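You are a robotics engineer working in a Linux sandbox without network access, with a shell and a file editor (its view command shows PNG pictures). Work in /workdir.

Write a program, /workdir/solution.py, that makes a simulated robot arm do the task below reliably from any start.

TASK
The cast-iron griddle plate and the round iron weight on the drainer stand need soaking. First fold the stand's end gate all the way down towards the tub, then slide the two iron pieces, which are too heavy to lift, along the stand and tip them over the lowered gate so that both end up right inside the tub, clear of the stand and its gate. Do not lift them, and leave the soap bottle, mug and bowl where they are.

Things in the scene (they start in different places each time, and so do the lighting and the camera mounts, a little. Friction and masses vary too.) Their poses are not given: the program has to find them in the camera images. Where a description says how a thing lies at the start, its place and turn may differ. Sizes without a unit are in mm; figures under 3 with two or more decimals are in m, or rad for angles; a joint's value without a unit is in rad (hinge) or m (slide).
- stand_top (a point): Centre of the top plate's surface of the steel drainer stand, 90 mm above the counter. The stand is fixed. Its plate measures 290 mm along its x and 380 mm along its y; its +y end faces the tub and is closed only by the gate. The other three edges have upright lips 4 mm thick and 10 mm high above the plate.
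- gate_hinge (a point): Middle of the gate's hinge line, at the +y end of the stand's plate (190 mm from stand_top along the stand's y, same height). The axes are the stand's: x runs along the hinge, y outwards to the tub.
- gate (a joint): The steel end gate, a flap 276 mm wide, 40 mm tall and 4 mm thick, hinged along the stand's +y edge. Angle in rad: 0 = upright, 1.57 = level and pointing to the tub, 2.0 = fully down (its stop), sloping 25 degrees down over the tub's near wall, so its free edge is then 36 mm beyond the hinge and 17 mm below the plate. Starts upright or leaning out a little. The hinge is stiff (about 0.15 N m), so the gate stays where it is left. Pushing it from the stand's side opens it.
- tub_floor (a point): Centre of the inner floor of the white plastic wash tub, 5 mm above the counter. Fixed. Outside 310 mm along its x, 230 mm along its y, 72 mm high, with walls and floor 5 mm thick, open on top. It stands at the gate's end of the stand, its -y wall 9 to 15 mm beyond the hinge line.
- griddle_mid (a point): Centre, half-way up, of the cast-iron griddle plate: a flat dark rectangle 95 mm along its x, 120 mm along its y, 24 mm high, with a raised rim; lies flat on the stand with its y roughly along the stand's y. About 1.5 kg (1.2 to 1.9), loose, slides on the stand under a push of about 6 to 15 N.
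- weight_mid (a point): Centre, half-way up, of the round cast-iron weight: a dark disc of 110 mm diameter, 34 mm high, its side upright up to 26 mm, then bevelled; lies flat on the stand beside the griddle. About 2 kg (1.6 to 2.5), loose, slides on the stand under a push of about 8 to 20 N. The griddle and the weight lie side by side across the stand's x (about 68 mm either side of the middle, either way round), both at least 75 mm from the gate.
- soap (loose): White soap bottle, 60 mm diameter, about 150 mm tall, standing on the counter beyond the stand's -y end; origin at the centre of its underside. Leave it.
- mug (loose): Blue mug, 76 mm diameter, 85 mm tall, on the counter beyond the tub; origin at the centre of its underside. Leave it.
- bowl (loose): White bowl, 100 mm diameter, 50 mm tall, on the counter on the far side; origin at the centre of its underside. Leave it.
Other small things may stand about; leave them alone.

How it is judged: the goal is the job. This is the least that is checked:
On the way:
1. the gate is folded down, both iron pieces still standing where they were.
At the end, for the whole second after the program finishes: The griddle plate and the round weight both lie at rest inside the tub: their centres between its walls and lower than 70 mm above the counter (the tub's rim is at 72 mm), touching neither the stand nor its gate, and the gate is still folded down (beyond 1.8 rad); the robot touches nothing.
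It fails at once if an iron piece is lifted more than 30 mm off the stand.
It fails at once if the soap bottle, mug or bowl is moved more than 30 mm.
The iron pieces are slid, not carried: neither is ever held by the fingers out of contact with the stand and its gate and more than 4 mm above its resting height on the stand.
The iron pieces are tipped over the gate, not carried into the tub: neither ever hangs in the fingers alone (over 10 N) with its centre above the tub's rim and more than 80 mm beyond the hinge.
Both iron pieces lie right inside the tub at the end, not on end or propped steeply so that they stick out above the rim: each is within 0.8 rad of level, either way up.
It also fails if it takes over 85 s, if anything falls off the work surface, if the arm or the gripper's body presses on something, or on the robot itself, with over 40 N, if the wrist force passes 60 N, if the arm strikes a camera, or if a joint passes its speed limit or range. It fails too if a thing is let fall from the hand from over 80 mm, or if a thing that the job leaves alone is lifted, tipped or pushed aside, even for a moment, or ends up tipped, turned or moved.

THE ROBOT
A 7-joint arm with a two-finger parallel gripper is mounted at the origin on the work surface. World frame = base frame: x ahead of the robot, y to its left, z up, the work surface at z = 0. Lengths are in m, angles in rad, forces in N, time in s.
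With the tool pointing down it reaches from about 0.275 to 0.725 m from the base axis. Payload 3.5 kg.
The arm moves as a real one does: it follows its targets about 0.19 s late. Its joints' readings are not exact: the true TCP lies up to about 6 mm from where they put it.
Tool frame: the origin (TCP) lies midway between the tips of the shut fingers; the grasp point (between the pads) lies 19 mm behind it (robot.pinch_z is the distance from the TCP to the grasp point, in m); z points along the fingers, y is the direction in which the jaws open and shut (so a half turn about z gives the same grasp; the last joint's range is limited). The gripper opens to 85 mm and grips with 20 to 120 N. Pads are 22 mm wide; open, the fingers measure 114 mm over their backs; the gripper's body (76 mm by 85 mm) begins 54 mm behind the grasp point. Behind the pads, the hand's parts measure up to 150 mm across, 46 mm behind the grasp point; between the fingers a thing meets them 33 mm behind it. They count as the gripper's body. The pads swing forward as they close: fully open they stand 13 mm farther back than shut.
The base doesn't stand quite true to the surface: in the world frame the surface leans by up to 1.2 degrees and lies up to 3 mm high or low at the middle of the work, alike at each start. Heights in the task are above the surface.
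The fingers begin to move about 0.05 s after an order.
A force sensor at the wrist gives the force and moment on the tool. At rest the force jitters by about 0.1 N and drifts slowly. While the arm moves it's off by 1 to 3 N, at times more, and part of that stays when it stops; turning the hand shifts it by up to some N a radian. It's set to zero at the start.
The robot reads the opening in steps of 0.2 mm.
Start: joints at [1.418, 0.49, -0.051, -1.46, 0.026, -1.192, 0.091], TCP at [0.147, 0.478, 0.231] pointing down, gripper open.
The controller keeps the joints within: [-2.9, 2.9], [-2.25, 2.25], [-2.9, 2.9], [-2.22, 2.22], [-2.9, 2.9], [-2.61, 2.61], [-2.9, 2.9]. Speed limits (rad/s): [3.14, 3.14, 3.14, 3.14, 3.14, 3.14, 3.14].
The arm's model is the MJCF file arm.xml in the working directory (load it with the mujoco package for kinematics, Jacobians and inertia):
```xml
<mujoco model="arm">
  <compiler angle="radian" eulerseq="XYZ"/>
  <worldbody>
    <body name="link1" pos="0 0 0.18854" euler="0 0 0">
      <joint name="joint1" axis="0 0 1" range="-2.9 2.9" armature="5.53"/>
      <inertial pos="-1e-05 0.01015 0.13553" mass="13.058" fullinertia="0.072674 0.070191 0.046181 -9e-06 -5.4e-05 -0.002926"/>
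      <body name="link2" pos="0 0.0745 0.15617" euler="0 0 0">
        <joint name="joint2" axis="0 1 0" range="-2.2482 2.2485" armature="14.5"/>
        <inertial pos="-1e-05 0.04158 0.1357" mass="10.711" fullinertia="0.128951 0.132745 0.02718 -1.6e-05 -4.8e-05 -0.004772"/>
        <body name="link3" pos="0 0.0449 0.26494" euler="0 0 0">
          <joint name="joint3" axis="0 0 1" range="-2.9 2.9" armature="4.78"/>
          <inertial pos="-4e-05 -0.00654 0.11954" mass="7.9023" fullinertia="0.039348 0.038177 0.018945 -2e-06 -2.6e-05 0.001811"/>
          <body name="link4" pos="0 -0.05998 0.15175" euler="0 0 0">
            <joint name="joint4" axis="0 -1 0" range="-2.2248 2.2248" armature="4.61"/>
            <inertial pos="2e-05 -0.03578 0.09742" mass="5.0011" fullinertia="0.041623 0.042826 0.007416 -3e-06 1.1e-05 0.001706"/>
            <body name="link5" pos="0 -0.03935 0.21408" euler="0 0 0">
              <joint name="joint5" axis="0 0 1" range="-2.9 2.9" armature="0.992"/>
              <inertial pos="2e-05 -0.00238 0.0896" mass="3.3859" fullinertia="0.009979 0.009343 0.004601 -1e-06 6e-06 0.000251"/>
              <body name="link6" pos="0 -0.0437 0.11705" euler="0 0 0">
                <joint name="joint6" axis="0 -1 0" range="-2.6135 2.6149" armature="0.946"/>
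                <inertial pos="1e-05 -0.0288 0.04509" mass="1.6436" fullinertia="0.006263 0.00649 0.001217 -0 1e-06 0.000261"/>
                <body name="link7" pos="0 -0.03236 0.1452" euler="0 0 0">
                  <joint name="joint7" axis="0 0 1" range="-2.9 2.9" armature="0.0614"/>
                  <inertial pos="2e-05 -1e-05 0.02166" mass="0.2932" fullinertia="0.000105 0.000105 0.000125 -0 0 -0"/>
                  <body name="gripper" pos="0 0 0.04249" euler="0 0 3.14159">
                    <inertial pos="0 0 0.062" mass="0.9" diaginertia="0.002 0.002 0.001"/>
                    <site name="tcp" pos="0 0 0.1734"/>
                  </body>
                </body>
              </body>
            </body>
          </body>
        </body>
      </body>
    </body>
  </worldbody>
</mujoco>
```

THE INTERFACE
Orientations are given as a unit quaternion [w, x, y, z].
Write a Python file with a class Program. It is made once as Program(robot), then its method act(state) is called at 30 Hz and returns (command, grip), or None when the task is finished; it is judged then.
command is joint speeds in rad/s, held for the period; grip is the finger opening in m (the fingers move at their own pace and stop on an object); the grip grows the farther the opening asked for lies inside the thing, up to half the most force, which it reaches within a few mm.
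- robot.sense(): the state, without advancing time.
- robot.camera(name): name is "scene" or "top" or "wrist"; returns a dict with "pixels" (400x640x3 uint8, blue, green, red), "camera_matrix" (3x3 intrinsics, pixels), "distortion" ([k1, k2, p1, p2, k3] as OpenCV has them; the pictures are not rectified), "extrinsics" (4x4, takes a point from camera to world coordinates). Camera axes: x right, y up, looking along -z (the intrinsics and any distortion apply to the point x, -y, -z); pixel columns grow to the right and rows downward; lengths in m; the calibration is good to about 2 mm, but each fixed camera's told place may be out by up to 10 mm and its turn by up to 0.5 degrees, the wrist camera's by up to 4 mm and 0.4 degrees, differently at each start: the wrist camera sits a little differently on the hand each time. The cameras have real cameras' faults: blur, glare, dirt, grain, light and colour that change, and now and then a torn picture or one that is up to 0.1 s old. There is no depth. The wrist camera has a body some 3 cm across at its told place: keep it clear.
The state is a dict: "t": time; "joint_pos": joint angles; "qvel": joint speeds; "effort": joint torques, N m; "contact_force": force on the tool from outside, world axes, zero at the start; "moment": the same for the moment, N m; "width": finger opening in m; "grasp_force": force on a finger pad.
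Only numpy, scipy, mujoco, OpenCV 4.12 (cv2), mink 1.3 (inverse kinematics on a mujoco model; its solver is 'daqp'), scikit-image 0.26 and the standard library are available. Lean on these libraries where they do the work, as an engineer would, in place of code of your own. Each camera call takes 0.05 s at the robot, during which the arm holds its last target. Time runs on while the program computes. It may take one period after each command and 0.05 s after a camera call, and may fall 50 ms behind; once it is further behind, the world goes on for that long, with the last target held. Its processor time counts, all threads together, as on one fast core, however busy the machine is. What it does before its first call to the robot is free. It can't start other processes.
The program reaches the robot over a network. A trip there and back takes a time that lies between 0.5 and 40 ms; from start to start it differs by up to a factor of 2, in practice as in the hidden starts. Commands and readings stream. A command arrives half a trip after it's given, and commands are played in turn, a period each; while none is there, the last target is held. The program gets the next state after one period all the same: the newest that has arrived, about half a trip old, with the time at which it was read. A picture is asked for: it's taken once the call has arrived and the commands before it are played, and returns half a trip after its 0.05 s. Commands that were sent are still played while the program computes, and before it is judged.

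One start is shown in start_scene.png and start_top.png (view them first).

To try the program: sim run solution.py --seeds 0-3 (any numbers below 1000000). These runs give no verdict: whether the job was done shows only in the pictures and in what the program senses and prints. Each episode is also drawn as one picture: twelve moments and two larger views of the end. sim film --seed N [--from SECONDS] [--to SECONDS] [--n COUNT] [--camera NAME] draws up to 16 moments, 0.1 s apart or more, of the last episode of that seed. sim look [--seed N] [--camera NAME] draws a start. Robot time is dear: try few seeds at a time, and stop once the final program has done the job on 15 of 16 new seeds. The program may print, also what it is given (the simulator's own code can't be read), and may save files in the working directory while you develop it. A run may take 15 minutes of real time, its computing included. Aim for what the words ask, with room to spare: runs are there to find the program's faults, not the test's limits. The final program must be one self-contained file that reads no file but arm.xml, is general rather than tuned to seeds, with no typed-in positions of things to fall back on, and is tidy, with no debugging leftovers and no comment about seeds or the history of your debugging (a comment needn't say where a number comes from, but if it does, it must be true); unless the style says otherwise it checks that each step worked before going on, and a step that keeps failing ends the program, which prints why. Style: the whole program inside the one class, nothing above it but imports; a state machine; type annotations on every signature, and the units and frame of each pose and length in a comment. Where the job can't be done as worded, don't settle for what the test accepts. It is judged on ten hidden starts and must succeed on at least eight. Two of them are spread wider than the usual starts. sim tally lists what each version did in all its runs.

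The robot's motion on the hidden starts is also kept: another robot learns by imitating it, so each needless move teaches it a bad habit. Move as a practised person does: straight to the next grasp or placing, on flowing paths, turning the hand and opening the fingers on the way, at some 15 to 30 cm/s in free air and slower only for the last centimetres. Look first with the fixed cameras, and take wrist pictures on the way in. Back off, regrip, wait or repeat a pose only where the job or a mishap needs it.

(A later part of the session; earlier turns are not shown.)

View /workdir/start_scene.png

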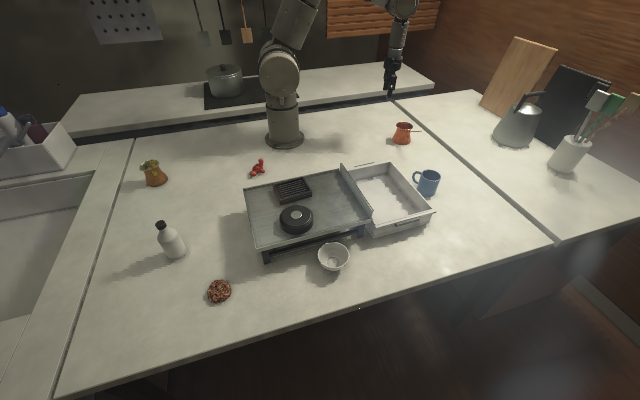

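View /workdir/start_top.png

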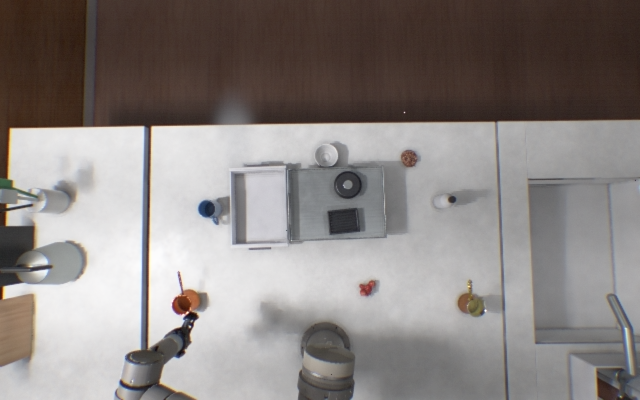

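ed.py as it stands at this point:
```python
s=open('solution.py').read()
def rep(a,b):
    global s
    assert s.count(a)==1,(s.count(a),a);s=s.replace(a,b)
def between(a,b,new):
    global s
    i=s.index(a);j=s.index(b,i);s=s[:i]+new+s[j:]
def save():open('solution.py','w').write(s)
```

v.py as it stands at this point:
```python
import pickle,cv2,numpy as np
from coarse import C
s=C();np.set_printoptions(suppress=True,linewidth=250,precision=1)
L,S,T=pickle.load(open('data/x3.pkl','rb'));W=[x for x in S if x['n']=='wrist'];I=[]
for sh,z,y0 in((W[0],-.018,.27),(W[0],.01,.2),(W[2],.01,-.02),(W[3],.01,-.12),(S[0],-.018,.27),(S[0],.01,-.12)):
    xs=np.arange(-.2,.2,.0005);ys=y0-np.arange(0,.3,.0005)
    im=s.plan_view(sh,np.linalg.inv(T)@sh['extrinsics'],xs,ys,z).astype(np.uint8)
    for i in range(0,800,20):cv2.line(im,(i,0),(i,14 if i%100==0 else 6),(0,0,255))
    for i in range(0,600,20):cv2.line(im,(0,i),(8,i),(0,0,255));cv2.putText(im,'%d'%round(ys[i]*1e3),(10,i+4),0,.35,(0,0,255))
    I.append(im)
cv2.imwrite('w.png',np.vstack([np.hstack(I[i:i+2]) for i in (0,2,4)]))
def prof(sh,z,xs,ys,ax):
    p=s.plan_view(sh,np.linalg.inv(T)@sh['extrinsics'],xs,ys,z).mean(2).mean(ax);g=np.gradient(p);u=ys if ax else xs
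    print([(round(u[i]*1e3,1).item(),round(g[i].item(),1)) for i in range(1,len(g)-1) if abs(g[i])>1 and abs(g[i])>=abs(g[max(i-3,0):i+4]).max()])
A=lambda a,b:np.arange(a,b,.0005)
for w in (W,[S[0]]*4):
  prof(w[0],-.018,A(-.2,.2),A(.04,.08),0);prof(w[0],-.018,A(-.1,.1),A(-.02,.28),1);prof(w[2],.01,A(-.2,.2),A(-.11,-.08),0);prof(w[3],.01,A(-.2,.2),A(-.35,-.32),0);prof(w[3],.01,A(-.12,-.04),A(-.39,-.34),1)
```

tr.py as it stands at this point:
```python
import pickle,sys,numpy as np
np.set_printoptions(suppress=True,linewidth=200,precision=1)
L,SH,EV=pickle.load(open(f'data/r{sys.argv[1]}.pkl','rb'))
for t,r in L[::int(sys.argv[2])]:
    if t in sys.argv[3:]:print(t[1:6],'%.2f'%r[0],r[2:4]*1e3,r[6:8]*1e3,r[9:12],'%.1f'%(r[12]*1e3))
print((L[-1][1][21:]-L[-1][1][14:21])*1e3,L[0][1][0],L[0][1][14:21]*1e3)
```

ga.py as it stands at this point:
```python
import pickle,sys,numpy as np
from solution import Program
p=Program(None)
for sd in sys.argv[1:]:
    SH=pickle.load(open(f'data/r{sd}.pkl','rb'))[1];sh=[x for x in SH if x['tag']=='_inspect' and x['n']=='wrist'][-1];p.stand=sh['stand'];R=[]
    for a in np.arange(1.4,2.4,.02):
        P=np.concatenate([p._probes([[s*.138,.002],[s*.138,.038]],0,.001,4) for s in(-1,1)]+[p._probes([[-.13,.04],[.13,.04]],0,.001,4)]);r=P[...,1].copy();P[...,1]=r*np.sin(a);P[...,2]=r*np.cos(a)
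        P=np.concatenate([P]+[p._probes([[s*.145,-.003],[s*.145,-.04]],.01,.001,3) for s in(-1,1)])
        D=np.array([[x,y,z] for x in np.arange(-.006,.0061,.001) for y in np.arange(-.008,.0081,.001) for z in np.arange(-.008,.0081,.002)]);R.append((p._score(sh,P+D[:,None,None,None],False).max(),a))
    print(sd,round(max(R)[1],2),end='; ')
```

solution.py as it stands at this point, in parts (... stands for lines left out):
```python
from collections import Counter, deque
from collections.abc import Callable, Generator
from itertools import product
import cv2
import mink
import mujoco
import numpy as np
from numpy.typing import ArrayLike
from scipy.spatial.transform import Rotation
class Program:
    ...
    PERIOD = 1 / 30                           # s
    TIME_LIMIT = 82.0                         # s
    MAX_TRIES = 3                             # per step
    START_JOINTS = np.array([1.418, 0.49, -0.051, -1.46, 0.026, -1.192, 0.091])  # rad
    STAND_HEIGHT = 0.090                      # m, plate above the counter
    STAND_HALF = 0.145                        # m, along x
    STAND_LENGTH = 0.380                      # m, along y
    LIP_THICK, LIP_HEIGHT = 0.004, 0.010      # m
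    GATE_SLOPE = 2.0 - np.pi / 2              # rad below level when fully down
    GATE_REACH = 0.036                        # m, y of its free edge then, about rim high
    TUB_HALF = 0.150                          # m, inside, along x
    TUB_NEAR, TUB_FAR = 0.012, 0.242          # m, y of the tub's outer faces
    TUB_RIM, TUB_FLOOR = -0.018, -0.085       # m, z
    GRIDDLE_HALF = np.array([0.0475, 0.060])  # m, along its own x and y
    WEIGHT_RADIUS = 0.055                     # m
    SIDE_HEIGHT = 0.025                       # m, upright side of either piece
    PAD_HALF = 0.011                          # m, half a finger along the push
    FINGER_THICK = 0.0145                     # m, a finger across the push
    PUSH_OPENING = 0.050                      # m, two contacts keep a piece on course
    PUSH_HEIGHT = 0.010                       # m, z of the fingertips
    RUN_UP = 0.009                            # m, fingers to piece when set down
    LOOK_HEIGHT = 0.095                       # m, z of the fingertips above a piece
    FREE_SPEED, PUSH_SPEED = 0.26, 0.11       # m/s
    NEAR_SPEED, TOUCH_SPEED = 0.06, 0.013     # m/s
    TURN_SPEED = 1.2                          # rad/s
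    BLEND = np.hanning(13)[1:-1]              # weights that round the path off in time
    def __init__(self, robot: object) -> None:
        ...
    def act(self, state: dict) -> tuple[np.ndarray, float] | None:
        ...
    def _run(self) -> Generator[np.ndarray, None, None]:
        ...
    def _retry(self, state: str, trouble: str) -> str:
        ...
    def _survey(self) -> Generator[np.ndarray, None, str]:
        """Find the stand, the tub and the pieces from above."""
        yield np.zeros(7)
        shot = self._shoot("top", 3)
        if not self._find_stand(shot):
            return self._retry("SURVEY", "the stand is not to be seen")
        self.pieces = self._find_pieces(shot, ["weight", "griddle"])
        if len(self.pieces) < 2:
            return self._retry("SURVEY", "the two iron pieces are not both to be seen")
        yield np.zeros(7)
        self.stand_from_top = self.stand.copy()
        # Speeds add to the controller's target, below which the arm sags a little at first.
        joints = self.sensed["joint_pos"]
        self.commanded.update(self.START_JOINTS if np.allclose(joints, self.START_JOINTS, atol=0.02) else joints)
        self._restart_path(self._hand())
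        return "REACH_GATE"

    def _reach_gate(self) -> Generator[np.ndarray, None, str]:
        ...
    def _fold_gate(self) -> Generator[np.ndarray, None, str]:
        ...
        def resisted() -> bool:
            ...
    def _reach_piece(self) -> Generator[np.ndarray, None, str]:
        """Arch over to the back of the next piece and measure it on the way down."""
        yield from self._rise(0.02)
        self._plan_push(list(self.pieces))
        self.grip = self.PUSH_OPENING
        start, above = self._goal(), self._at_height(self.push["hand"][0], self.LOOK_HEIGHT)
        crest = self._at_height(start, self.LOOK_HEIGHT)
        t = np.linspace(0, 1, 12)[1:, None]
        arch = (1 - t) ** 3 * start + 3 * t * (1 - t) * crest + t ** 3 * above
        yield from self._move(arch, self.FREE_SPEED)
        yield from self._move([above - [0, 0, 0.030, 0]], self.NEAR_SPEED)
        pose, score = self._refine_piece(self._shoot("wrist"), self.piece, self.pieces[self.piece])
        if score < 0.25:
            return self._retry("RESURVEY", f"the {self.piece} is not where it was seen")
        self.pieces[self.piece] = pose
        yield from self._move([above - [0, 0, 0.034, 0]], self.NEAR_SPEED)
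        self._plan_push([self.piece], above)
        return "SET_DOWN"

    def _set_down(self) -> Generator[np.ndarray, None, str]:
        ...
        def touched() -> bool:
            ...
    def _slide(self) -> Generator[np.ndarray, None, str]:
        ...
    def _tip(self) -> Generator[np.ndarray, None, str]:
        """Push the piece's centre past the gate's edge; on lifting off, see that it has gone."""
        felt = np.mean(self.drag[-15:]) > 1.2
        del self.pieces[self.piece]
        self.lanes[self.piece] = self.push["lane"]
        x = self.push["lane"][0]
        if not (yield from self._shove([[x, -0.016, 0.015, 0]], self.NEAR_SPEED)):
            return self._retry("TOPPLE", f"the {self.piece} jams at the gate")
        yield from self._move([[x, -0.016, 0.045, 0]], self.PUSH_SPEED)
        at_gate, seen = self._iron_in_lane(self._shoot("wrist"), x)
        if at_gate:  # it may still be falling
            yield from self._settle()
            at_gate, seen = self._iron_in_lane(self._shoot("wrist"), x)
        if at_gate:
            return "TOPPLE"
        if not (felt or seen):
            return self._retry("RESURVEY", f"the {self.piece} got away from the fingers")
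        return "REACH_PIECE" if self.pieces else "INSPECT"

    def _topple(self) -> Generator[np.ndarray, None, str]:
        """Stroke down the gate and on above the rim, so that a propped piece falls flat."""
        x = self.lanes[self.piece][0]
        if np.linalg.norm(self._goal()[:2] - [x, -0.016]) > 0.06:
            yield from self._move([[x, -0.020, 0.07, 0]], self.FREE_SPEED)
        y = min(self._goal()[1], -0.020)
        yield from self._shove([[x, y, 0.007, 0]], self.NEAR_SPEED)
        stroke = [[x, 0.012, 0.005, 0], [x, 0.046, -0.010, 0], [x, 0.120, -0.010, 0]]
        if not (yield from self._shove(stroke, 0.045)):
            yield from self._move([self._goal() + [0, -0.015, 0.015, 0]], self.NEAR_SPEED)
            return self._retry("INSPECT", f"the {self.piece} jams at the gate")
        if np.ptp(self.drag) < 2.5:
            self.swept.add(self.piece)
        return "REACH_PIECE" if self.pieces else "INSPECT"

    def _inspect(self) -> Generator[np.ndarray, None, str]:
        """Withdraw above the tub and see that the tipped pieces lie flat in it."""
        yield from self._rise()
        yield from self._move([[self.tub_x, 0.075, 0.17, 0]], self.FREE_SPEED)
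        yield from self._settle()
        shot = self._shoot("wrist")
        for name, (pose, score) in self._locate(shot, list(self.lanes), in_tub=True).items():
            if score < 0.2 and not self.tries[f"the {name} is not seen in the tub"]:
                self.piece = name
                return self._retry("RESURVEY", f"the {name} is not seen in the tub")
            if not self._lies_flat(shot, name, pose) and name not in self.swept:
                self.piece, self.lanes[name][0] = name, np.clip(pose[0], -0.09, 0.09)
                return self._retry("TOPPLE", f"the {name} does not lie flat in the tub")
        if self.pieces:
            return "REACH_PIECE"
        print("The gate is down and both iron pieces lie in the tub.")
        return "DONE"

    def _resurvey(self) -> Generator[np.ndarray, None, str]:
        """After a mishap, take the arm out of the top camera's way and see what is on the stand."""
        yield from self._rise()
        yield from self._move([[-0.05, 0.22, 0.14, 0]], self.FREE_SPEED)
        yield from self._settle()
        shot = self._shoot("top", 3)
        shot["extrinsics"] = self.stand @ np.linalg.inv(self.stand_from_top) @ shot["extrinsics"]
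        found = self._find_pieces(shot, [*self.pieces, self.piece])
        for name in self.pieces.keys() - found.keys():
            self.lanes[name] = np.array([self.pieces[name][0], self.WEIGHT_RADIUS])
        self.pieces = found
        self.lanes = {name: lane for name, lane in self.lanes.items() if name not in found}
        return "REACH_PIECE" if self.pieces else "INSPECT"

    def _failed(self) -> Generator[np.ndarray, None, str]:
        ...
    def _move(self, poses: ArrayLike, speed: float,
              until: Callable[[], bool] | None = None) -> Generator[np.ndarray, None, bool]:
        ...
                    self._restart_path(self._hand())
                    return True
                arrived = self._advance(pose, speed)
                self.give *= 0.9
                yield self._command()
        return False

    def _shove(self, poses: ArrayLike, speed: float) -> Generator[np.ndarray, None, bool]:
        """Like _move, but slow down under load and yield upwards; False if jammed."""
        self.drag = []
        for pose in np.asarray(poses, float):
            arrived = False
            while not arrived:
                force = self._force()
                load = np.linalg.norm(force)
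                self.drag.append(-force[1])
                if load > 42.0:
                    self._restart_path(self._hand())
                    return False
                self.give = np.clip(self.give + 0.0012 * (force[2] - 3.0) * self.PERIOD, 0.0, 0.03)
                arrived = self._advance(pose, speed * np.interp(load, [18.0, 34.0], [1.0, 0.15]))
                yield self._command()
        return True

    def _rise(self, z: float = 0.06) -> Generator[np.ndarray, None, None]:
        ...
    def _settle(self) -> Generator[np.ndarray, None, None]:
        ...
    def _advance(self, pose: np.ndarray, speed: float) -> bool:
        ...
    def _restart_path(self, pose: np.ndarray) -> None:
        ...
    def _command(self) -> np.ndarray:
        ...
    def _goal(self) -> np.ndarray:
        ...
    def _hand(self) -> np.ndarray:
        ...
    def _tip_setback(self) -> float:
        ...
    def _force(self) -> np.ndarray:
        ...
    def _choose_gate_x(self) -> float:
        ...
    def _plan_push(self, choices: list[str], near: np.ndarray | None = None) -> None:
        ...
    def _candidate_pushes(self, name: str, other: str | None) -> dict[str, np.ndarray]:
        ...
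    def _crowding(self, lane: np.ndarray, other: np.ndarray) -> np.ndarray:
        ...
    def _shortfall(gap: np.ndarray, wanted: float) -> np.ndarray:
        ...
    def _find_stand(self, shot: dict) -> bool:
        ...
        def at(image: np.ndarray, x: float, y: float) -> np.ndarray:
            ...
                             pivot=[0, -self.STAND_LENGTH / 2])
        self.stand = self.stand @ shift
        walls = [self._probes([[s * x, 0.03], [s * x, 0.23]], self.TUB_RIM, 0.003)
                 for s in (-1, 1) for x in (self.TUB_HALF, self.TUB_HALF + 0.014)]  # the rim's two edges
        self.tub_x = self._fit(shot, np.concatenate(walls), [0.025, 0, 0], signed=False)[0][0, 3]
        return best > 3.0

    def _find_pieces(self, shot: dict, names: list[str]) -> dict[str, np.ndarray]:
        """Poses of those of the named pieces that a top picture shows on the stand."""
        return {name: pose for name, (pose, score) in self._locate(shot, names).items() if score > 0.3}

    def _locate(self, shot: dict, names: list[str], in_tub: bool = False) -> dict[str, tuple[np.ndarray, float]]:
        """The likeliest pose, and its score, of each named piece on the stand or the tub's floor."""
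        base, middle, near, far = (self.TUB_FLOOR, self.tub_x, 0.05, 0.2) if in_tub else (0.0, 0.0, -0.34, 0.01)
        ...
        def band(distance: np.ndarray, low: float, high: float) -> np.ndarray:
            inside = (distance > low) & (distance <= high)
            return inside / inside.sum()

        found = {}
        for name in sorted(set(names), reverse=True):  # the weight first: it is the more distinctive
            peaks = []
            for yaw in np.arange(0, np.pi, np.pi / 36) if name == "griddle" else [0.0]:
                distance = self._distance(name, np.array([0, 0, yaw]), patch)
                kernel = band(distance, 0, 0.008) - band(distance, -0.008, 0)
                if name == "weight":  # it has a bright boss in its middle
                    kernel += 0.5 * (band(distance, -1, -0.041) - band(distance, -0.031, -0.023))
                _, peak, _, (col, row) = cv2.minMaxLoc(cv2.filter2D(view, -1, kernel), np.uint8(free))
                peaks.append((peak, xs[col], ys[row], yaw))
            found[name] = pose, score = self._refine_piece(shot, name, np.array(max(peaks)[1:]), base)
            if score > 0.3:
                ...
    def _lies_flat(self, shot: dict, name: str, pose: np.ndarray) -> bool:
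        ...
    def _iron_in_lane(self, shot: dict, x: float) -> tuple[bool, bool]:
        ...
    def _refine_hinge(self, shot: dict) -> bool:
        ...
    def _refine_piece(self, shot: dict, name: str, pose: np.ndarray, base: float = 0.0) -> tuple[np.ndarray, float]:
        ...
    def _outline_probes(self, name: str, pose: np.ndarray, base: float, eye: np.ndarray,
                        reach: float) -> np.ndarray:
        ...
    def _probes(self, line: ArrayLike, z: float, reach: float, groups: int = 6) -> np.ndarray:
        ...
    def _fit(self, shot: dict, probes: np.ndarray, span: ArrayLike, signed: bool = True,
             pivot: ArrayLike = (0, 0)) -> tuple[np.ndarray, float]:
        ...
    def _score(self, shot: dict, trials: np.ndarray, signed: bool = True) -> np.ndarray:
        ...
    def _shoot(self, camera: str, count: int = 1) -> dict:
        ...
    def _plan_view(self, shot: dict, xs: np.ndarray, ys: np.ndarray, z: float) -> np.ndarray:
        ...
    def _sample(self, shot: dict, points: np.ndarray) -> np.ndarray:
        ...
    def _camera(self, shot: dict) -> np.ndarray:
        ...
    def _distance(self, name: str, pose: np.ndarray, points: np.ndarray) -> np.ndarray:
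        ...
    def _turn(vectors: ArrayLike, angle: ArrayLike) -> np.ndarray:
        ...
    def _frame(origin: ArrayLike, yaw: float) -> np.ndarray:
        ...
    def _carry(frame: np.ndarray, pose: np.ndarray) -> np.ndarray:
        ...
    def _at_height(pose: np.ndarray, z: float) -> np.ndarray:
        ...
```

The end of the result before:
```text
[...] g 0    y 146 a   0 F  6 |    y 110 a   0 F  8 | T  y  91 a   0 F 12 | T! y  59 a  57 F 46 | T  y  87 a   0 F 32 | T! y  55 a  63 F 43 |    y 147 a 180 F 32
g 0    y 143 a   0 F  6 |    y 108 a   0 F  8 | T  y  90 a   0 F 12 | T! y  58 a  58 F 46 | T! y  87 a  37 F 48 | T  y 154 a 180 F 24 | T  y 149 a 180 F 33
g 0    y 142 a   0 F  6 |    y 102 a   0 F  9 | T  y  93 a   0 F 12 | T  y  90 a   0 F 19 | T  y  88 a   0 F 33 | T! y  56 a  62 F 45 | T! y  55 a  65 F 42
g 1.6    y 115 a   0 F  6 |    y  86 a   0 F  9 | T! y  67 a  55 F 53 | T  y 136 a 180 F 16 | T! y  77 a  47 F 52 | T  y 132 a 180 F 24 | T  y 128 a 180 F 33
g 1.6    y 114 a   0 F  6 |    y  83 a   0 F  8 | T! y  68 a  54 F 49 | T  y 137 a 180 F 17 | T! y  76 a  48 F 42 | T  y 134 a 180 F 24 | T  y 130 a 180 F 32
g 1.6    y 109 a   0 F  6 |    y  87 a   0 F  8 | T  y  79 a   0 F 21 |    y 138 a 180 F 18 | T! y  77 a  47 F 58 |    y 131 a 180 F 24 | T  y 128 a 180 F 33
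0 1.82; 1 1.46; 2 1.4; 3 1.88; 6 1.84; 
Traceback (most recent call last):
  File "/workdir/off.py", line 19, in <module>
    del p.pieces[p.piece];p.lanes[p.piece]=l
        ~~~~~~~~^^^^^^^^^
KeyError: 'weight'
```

```bash
cd /workdir; cat > p4.py <<'E'
from ed import *
rep('''    def _shove(self, poses: ArrayLike, speed: float) -> Generator[np.ndarray, None, bool]:
        """Like _move, but slow down under load and yield upwards; False if jammed."""''','''    def _shove(self, poses: ArrayLike, speed: float, easy: float = 14.0) -> Generator[np.ndarray, None, bool]:
        """Like _move, but yield upwards, and slow down beyond a load of `easy` (N); False if jammed."""''')
rep("np.interp(load, [18.0, 34.0], [1.0, 0.15])","np.interp(load, [easy, 2.2 * easy], [1.0, 0.1])")
rep("0.0012 * (force[2] - 3.0) * self.PERIOD, 0.0, 0.03)","0.0018 * (force[2] - 2.5) * self.PERIOD, 0.0, 0.03)")
rep('''        stroke = [[x, 0.012, 0.005, 0], [x, 0.046, -0.010, 0], [x, 0.120, -0.010, 0]]
        if not (yield from self._shove(stroke, 0.045)):''','''        stroke = [[x, 0.008, 0.005, 0], [x, 0.044, -0.011, 0], [x, 0.120, -0.011, 0]]
        if not (yield from self._shove(stroke, 0.025, 5.0)):''')
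rep('''def _find_pieces(self, shot: dict, names: list[str]) -> dict[str, np.ndarray]:
        """Poses of those of the named pieces that a top picture shows on the stand."""''','''def _find_pieces(self, shot: dict, names: list[str], least: float) -> dict[str, np.ndarray]:
        """Poses of those named pieces that a top picture shows on the stand, scoring over `least`."""''')
rep("if score > 0.3}","if score > least}");rep('["weight", "griddle"])','["weight", "griddle"], 0.12)');rep("self.piece])\n        for","self.piece], 0.22)\n        for")
rep("if score > 0.3:","if score > 0.2:");rep("score < 0.25","score < 0.2");rep("score < 0.2 and","score < 0.15 and")
save()
E
python p4.py; python e3.py; python off.py | cut -c1-22 | paste - - - - | sed -n 6,9p
cat > v.py <<'E'
import pickle,cv2,numpy as np
from solution import Program
p=Program(None);I=[]
for sd in (0,1,2,3,6):
    SH=pickle.load(open(f'data/r{sd}.pkl','rb'))[1];sh=[x for x in SH if x['tag']=='_inspect' and x['n']=='wrist'][-1];p.stand=sh['stand']
    X,R=np.meshgrid(np.arange(-.18,.18,.00025),np.arange(.055,-.02,-.00025));P=np.dstack([X,np.where(R>0,R*np.sin(2),R),np.where(R>0,R*np.cos(2),0)])
    im=cv2.cvtColor(cv2.normalize(np.exp(np.nan_to_num(p._sample(sh,P),nan=4)),None,0,255,32,cv2.CV_8U),8);cv2.rectangle(im,(168,60),(1272,220),(0,0,255));I.append(im)
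cv2.imwrite('t.png',np.vstack(I))
E
python v.py; python tr.py 2 2 _fold_gate _reach_piece | sed -n 36,62p
```

View /workdir/t.png

```text
w 0    y 136 a   0 F  9 | T  y  86 a   0 F 13 | T  y  73 a  50 F 25 | T  y 155 a 180 F 25 | T  y  76 a  47 F 35 | T  y 161 a 180 F 33 | T! y  33 a  25 F 75
w 0    y 132 a   0 F  9 | T  y  86 a   0 F 13 | T  y  70 a  52 F 28 | T  y 155 a 180 F 24 | T  y  73 a  49 F 34 | T  y 152 a 180 F 31 | T! y  25 a  25 F 70
w 0    y 133 a   0 F  9 | T  y  86 a   0 F 14 | T  y  70 a  52 F 28 |    y 155 a 180 F 24 | T  y  76 a  47 F 35 |    y 159 a 180 F 35 |    y 132 a 180 F 35
g 0    y 146 a   0 F  6 |    y 106 a   0 F  8 | T  y  87 a   0 F 12 | T  y 169 a 180 F 25 | T  y  75 a  43 F 40 | T  y 156 a 180 F 25 |    y 145 a 180 F 30
g 0    y 142 a   0 F  6 |    y 106 a   0 F  8 | T  y  91 a   0 F 12 | T  y 170 a 180 F 25 | T  y  78 a  41 F 37 | T  y 156 a 180 F 25 | T  y 150 a 180 F 30
g 0    y 144 a   0 F  6 |    y 112 a   0 F  9 | T  y  87 a   0 F 12 | T  y 175 a 180 F 19 | T  y  78 a  41 F 35 | T  y 162 a 180 F 24 |    y 148 a 180 F 29
g 1.6    y 115 a   0 F  6 |    y  91 a   0 F  9 | T  y  73 a  50 F 26 | T  y 136 a 180 F 16 | T  y  78 a  47 F 33 | T  y 127 a 180 F 22 | T  y 125 a 180 F 31
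g 1.6    y 114 a   0 F  6 |    y  87 a   0 F  8 | T  y  67 a  55 F 29 | T  y 138 a 180 F 17 | T  y  76 a  48 F 29 | T  y 129 a 180 F 23 | T! y  21 a  25 F 63
g 1.6    y 109 a   0 F  6 |    y  90 a   0 F  8 | T  y  73 a  50 F 27 |    y 139 a 180 F 17 | T  y  76 a  48 F 33 |    y 131 a 180 F 23 | T! y  36 a  25 F 74
fold_ 5.67 [33.7 -1.5] [29.   6.1] [ 0.2 -5.2  2.8] 0.0
fold_ 5.73 [33.7 -2.5] [30.7  3.5] [ 0.1 -4.9  3.4] 0.0
fold_ 5.80 [33.8 -3.3] [32.   1.2] [-0.6 -4.   3.3] 0.0
fold_ 5.87 [33.8 -4.2] [32.8 -0.3] [-1.2 -4.   3.3] 0.0
fold_ 5.93 [33.8 -5.1] [33.4 -1.3] [-2.1 -3.2  3.3] 0.0
fold_ 6.00 [33.8 -5.9] [33.8 -2.1] [-2.1 -2.4  3.5] 0.0
fold_ 6.07 [33.8 -6.8] [33.9 -2.9] [-2.4 -2.2  5.6] 0.0
fold_ 6.13 [33.8 -7.7] [33.8 -3.8] [-1.5 -2.3  5.7] 0.0
fold_ 6.20 [33.8 -8.5] [33.8 -4.7] [-1.1 -2.3  5.7] 0.0
fold_ 6.27 [33.8 -9.4] [33.7 -5.6] [-1.1 -3.4  6. ] 0.0
fold_ 6.33 [ 33.8 -10.3] [33.6 -6.4] [-1.1 -3.6  6. ] 0.0
fold_ 6.40 [ 33.8 -11.1] [33.5 -7.3] [-1.7 -4.3  6.4] 0.0
fold_ 6.47 [ 33.9 -12. ] [33.4 -8.1] [-1.7 -4.   6.7] 0.0
fold_ 6.53 [ 33.9 -12.9] [33.6 -8.9] [-0.9 -4.1  6.7] 0.0
fold_ 6.60 [ 33.9 -13.7] [33.7 -9.8] [-1.7 -4.   6.6] 0.0
fold_ 6.67 [ 33.9 -14.6] [ 33.6 -10.6] [-1.4 -3.6  6.6] 0.0
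fold_ 6.73 [ 33.9 -15.5] [ 33.8 -11.5] [-0.6 -3.1  6.6] 0.0
fold_ 6.80 [ 33.9 -16.3] [ 33.8 -12.3] [-0.3 -2.8  6.6] 0.0
fold_ 6.87 [ 33.9 -17.2] [ 33.8 -13.1] [-0.6 -2.5  8.9] 0.0
reach 6.93 [33.8 -8.1] [33.8 -8.4] [-3.6 -2.6 15.9] 0.0
reach 7.00 [33.8 -5.7] [33.8 -8.6] [-5.3 -2.6 22.3] 0.0
reach 7.07 [33.8  0.3] [33.8 -8.6] [-3.8 -2.6 20.4] 0.0
reach 7.13 [33.8 10.1] [33.8 -8.4] [-0.1 -2.5 11.1] 0.0
reach 7.20 [33.6 22.9] [34.5 -8.1] [-0.3 -0.4 -0.9] 0.0
reach 7.27 [32.5 37.7] [34.5 -3.6] [-0.2 -0.4 -0.6] 0.0
reach 7.33 [29.1 53.1] [34.2  6.5] [-0.3 -0.  -1.5] 0.0
reach 7.40 [22.2 66.8] [34.8 20.5] [-0.   0.3 -0.1] 0.0
Traceback (most recent call last):
  File "/workdir/off.py", line 9, in <module>
    p=Program(r);t=time.process_time();sh=p._shoot('top');ok=p._find_stand(sh);p.pieces=p._find_pieces(sh,['weight','griddle']);t1=time.process_time()
                                                                                        ~~~~~~~~~~~~~~^^^^^^^^^^^^^^^^^^^^^^^^^
TypeError: Program._find_pieces() missing 1 required positional argument: 'least'
```

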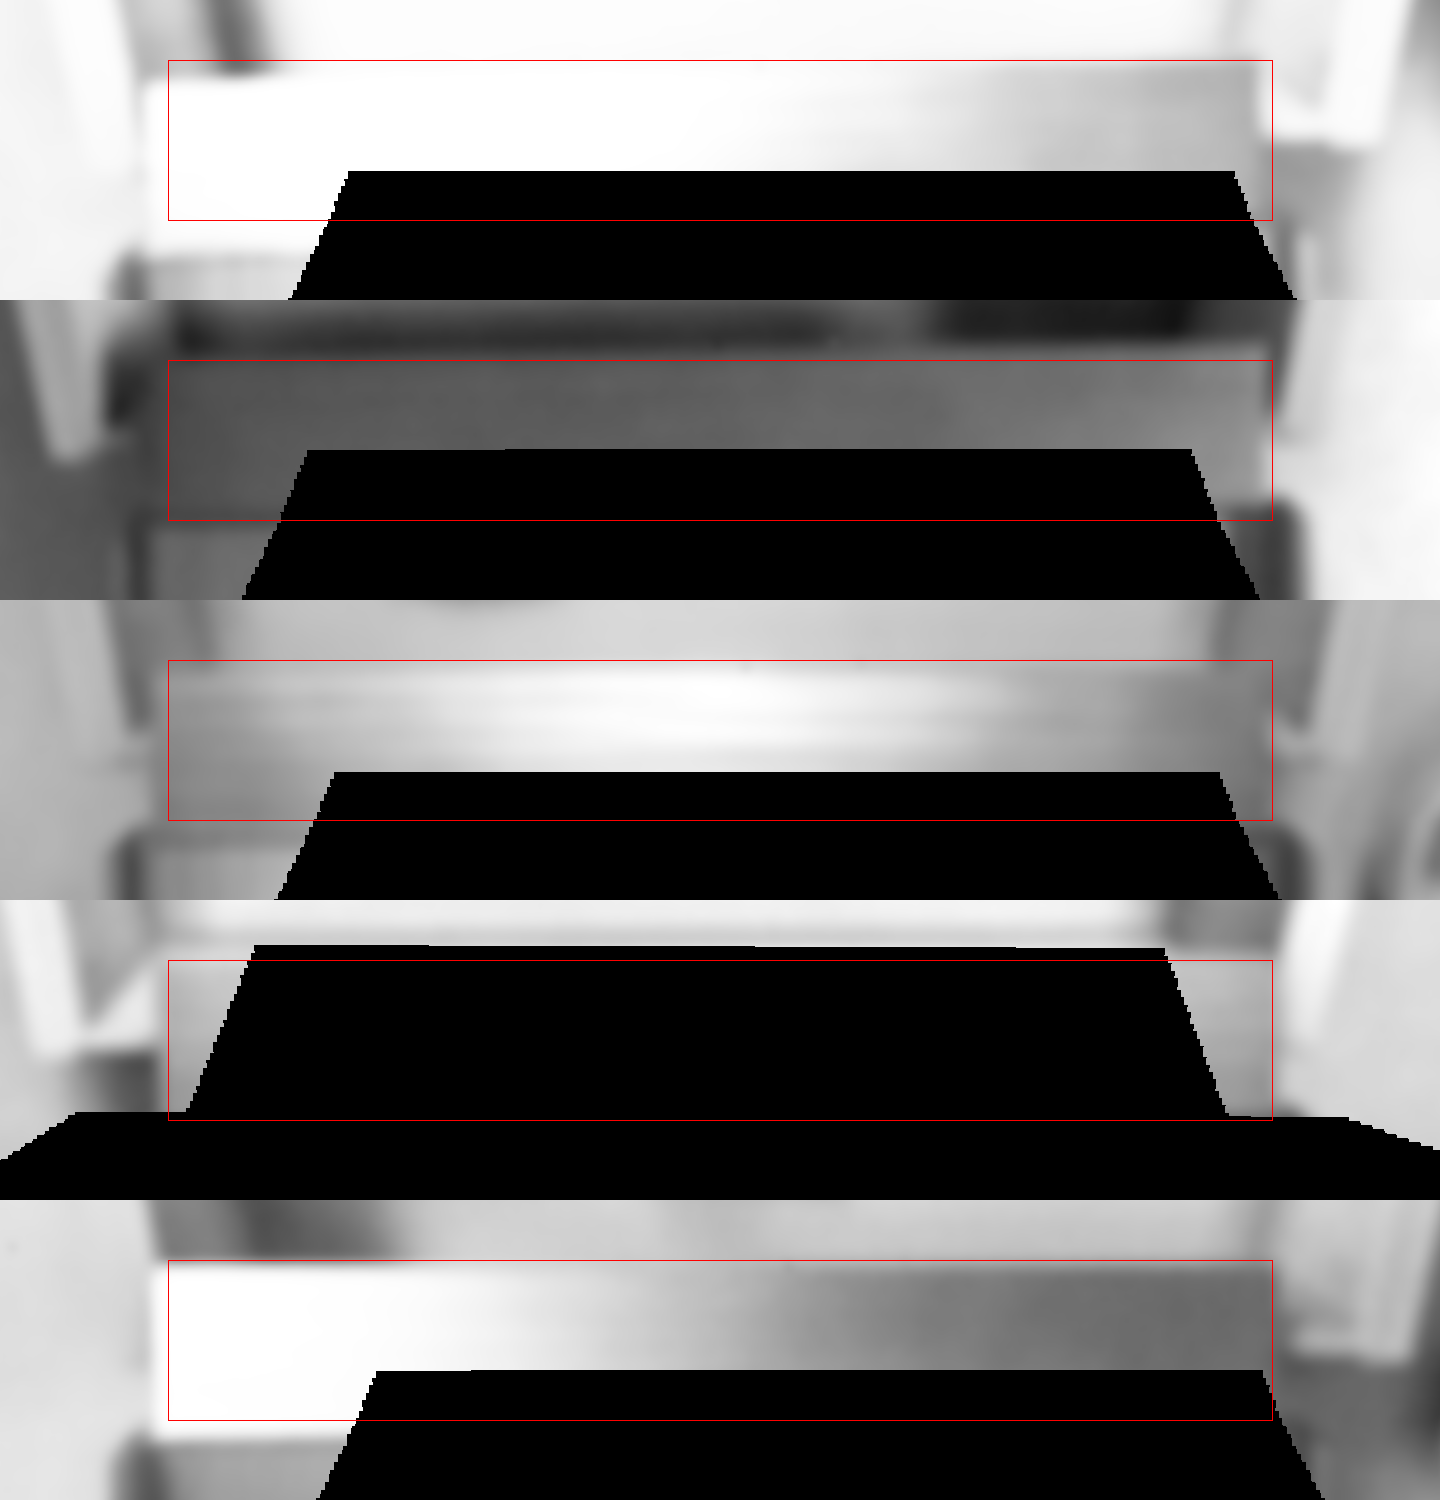

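```bash
cd /workdir; sed -i "s/\['weight','griddle'\])/['weight','griddle'],.12)/" off.py; python off.py | cut -c1-22 | paste - - - - | sed -n 6,9p
cat > p5.py <<'E'
from ed import *
between('        if np.linalg.norm(self._goal()[:2] - [x, -0.016])','        stroke =','''        yield from self._move([[x, -0.065, 0.05, 0]], 0.18)
        yield from self._shove([[x, -0.065, 0.012, 0], [x, -0.005, 0.006, 0]], self.NEAR_SPEED)
''')
rep("[[x, -0.016, 0.015, 0]], self.NEAR_SPEED","[[x, -0.016, 0.014, 0]], 0.09")
save()
E
python p5.py; cp solution.py keep.py
i=0; for v in "0.025, 5.0|0.0006|2.5" "0.025, 9.0|0.0008|2.5" "0.025, 12.0|0.0012|3" "0.03, 10.0|0.0004|3"; do IFS='|' read a b c <<< "$v"; i=$((i+1)); mkdir -p /tmp/v$i; cp mock.py e3.py arm.xml /tmp/v$i; sed "s/stroke, 0.025, 5.0/stroke, $a/; s/0.0018 \* (force\[2\] - 2.5)/$b * (force[2] - $c)/" keep.py > /tmp/v$i/solution.py; (cd /tmp/v$i; (echo $v; python e3.py) > o) & done; wait; cat /tmp/v?/o
```

```text
20 True [0.51, 0.5] -0	21 True [0.5, 0.49] 0.	22 True [0.47, 0.26] -	23 True [0.52, 0.51] 0
24 True [0.57, 0.56] 0	25 True [0.51, 0.44] -	26 True [0.49, 0.48] -	27 True [0.51, 0.52] 0
28 True [0.53, 0.52] 0	29 True [0.42, 0.47] -	30 True [0.57, 0.55] 0	31 True [0.5, 0.49] 0.
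32 True [0.44, 0.42] 0	33 True [0.46, 0.45] 0	34 True [0.51, 0.48] 0	35 True [0.33, 0.47] -
0.025, 5.0|0.0006|2.5
w 0    y 139 a   0 F  9 | T  y  86 a   0 F 14 | T  y 111 a  90 F 64 |    y 151 a 180 F 30 | T  y  85 a 180 F 71 | T  y 164 a 180 F 34 | T  y 128 a 180 F 41
w 0    y 135 a   0 F  9 | T  y  85 a   0 F 14 | T  y 140 a  90 F 52 |    y 153 a 180 F 26 | T  y 116 a  90 F 41 | T  y 159 a 180 F 35 | T  y 131 a 180 F 40
w 0    y 127 a   0 F  9 |    y 100 a   0 F 14 | T  y 120 a  90 F 69 |    y 161 a 180 F 27 | T  y 117 a  90 F 74 |    y 154 a 180 F 35 |    y 127 a 180 F 40
g 0    y 153 a   0 F  6 |    y 114 a   0 F  9 | T  y  89 a   0 F 12 | T  y 171 a 180 F 20 | T! y  83 a  39 F 43 | T  y 158 a 180 F 30 |    y 146 a 180 F 33
g 0    y 152 a   0 F  6 |    y 115 a   0 F  9 | T  y  89 a   0 F 13 | T  y 169 a 180 F 30 | T! y  88 a  37 F 43 | T  y 153 a 180 F 25 | T  y 148 a 180 F 36
g 0    y 152 a   0 F  6 |    y 113 a   0 F  9 | T  y  91 a   0 F 12 | T  y 174 a 180 F 28 | T! y  70 a  46 F 43 | T  y 165 a 180 F 29 | T  y 155 a 180 F 35
g 1.6    y 113 a   0 F  6 |    y  86 a   0 F  9 | T  y  69 a   0 F 24 |    y 137 a 180 F 17 | T  y 115 a  90 F 39 | T  y 130 a 180 F 25 | T  y 125 a 180 F 34
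g 1.6    y 113 a   0 F  6 |    y  87 a   0 F  9 | T  y  97 a  90 F 35 | T  y 140 a 180 F 17 | T  y 112 a  90 F 31 | T  y 132 a 180 F 25 | T  y 126 a 180 F 34
g 1.6    y 112 a   0 F  6 |    y  87 a   0 F  9 |    y 161 a 180 F 14 |    y 144 a 180 F 17 | T  y 112 a  90 F 39 |    y 129 a 180 F 24 |    y 124 a 180 F 33
0.025, 9.0|0.0008|2.5
w 0    y 128 a   0 F  9 | T  y  87 a   0 F 14 | T  y 176 a 180 F 43 |    y 152 a 180 F 25 | T  y 136 a 161 F 66 | T  y 164 a 180 F 34 | T  y 126 a 180 F 41
w 0    y 138 a   0 F  9 | T  y  86 a   0 F 14 | T  y 177 a 180 F 42 |    y 157 a 180 F 25 | T  y 182 a 180 F 42 | T  y 160 a 180 F 34 | T  y 131 a 180 F 39
w 0    y 132 a   0 F  9 | T  y  85 a   0 F 14 | T  y  85 a   0 F 20 |    y 161 a 180 F 26 | T! y  76 a  47 F 42 |    y 155 a 180 F 35 | T! y 126 a 180 F 43
g 0    y 153 a   0 F  6 |    y 116 a   0 F  9 | T  y  88 a   0 F 13 | T  y  89 a   0 F 17 | T! y  73 a  44 F 46 | T  y 158 a 180 F 29 |    y 146 a 180 F 36
g 0    y 147 a   0 F  6 |    y 113 a   0 F  8 | T  y  88 a   0 F 12 | T  y  87 a   0 F 17 | T! y  87 a  37 F 43 | T  y 154 a 180 F 27 | T  y 149 a 180 F 34
g 0    y 149 a   0 F  6 |    y 112 a   0 F  9 | T  y  90 a   0 F 12 | T  y 176 a 180 F 32 | T! y  70 a  46 F 46 | T  y 168 a 180 F 31 | T  y 153 a 180 F 33
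g 1.6    y 113 a   0 F  6 |    y  92 a   0 F  9 | T  y  75 a   0 F 23 |    y 140 a 180 F 16 | T  y 174 a 180 F 39 | T  y 130 a 180 F 25 | T  y 123 a 180 F 33
g 1.6    y 113 a   0 F  6 |    y  83 a   0 F  9 | T  y 119 a  90 F 22 | T  y 139 a 180 F 17 | T  y 111 a  90 F 32 | T  y 131 a 180 F 24 | T  y 125 a 180 F 33
g 1.6    y 112 a   0 F  6 |    y  91 a   0 F 10 | T  y  76 a   0 F 22 |    y 139 a 180 F 17 | T  y 112 a  90 F 40 |    y 129 a 180 F 23 |    y 125 a 180 F 34
0.025, 12.0|0.0012|3
w 0    y 132 a   0 F  9 |    y  88 a   0 F 14 | T  y  85 a   0 F 20 |    y 151 a 180 F 29 | T  y 133 a   0 F 58 | T  y 146 a 180 F 34 | T  y 128 a 180 F 40
w 0    y 134 a   0 F  9 | T  y  84 a   0 F 14 | T  y 147 a 178 F 38 |    y 151 a 180 F 25 | T  y 181 a 180 F 39 | T  y 142 a 180 F 33 | T  y 129 a 180 F 41
w 0    y 131 a   0 F  9 |    y  95 a   0 F 15 | T  y  92 a   0 F 20 |    y 157 a 180 F 25 | T  y 135 a   0 F 63 |    y 145 a 180 F 37 |    y 127 a 180 F 42
g 0    y 153 a   0 F  6 |    y 114 a   0 F  9 | T  y  88 a   0 F 13 | T  y  88 a   0 F 17 | T! y  72 a  44 F 46 | T  y 156 a 180 F 28 |    y 146 a 180 F 31
g 0    y 152 a   0 F  6 |    y 115 a   0 F  8 | T  y  89 a   0 F 12 | T  y  88 a   0 F 18 | T! y  88 a  37 F 43 | T  y 153 a 180 F 25 | T  y 149 a 180 F 36
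g 0    y 149 a   0 F  6 |    y 116 a   0 F  9 | T  y  87 a   0 F 14 | T  y 169 a 180 F 29 | T! y  77 a  42 F 43 | T  y 160 a 180 F 28 | T  y 153 a 180 F 34
g 1.6    y 113 a   0 F  6 |    y  90 a   0 F  9 |    y 161 a 180 F 12 |    y 141 a 180 F 18 | T  y 112 a  90 F 37 | T  y 130 a 180 F 27 | T  y 125 a 180 F 31
g 1.6    y 113 a   0 F  6 |    y  84 a   0 F  8 | T  y 108 a  91 F 30 |    y 137 a 180 F 17 | T  y 115 a  90 F 28 | T  y 132 a 180 F 25 | T  y 125 a 180 F 33
g 1.6    y 112 a   0 F  6 |    y  87 a   0 F  9 | T  y 170 a 180 F 24 |    y 142 a 180 F 16 | T  y 176 a 180 F 39 |    y 130 a 180 F 26 | T  y 128 a 180 F 31
0.03, 10.0|0.0004|3
w 0    y 134 a   0 F  9 | T  y  85 a   0 F 14 | T  y  86 a   0 F 19 |    y 156 a 180 F 27 | T! y  75 a  48 F 54 |    y 165 a 179 F 36 | T  y 130 a 180 F 41
w 0    y 129 a   0 F  9 | T  y  86 a   0 F 14 | T  y  85 a   0 F 20 |    y 155 a 180 F 25 | T! y  75 a  48 F 54 | T  y 152 a 180 F 36 | T  y 136 a 180 F 47
w 0    y 129 a   0 F  9 | T  y  86 a   0 F 14 | T  y  87 a   0 F 22 |    y 161 a 180 F 27 | T! y  76 a  47 F 55 |    y 152 a 180 F 36 |    y 126 a 180 F 44
g 0    y 153 a   0 F  6 |    y 114 a   0 F  9 | T  y  90 a   0 F 13 | T  y  91 a   0 F 17 | T  y  82 a   0 F 32 | T  y 160 a 180 F 40 |    y 146 a 180 F 34
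g 0    y 152 a   0 F  6 |    y 114 a   0 F  9 | T  y  88 a   0 F 13 | T  y  90 a   0 F 16 | T  y  83 a   0 F 30 | T  y 154 a 180 F 26 | T  y 147 a 180 F 34
g 0    y 149 a   0 F  6 |    y 115 a   0 F  9 | T  y  88 a   0 F 12 | T! y  59 a  57 F 43 | T! y  81 a  40 F 43 | T  y 158 a 180 F 41 | T  y 155 a 180 F 40
g 1.6    y 113 a   0 F  6 |    y  90 a   0 F  9 | T  y  77 a   0 F 18 |    y 137 a 180 F 16 | T! y  77 a  47 F 47 | T  y 131 a 180 F 26 | T  y 128 a 180 F 35
g 1.6    y 113 a   0 F  6 |    y 103 a   0 F  8 | T! y  68 a  54 F 46 |    y 136 a 180 F 17 | T  y 116 a  90 F 37 | T  y 133 a 180 F 26 | T  y 127 a 180 F 36
g 1.6    y 112 a   0 F  6 |    y  89 a   0 F  8 | T  y  73 a   0 F 23 |    y 144 a 180 F 18 | T! y  77 a  47 F 52 |    y 127 a 180 F 25 |    y 123 a 180 F 34
```

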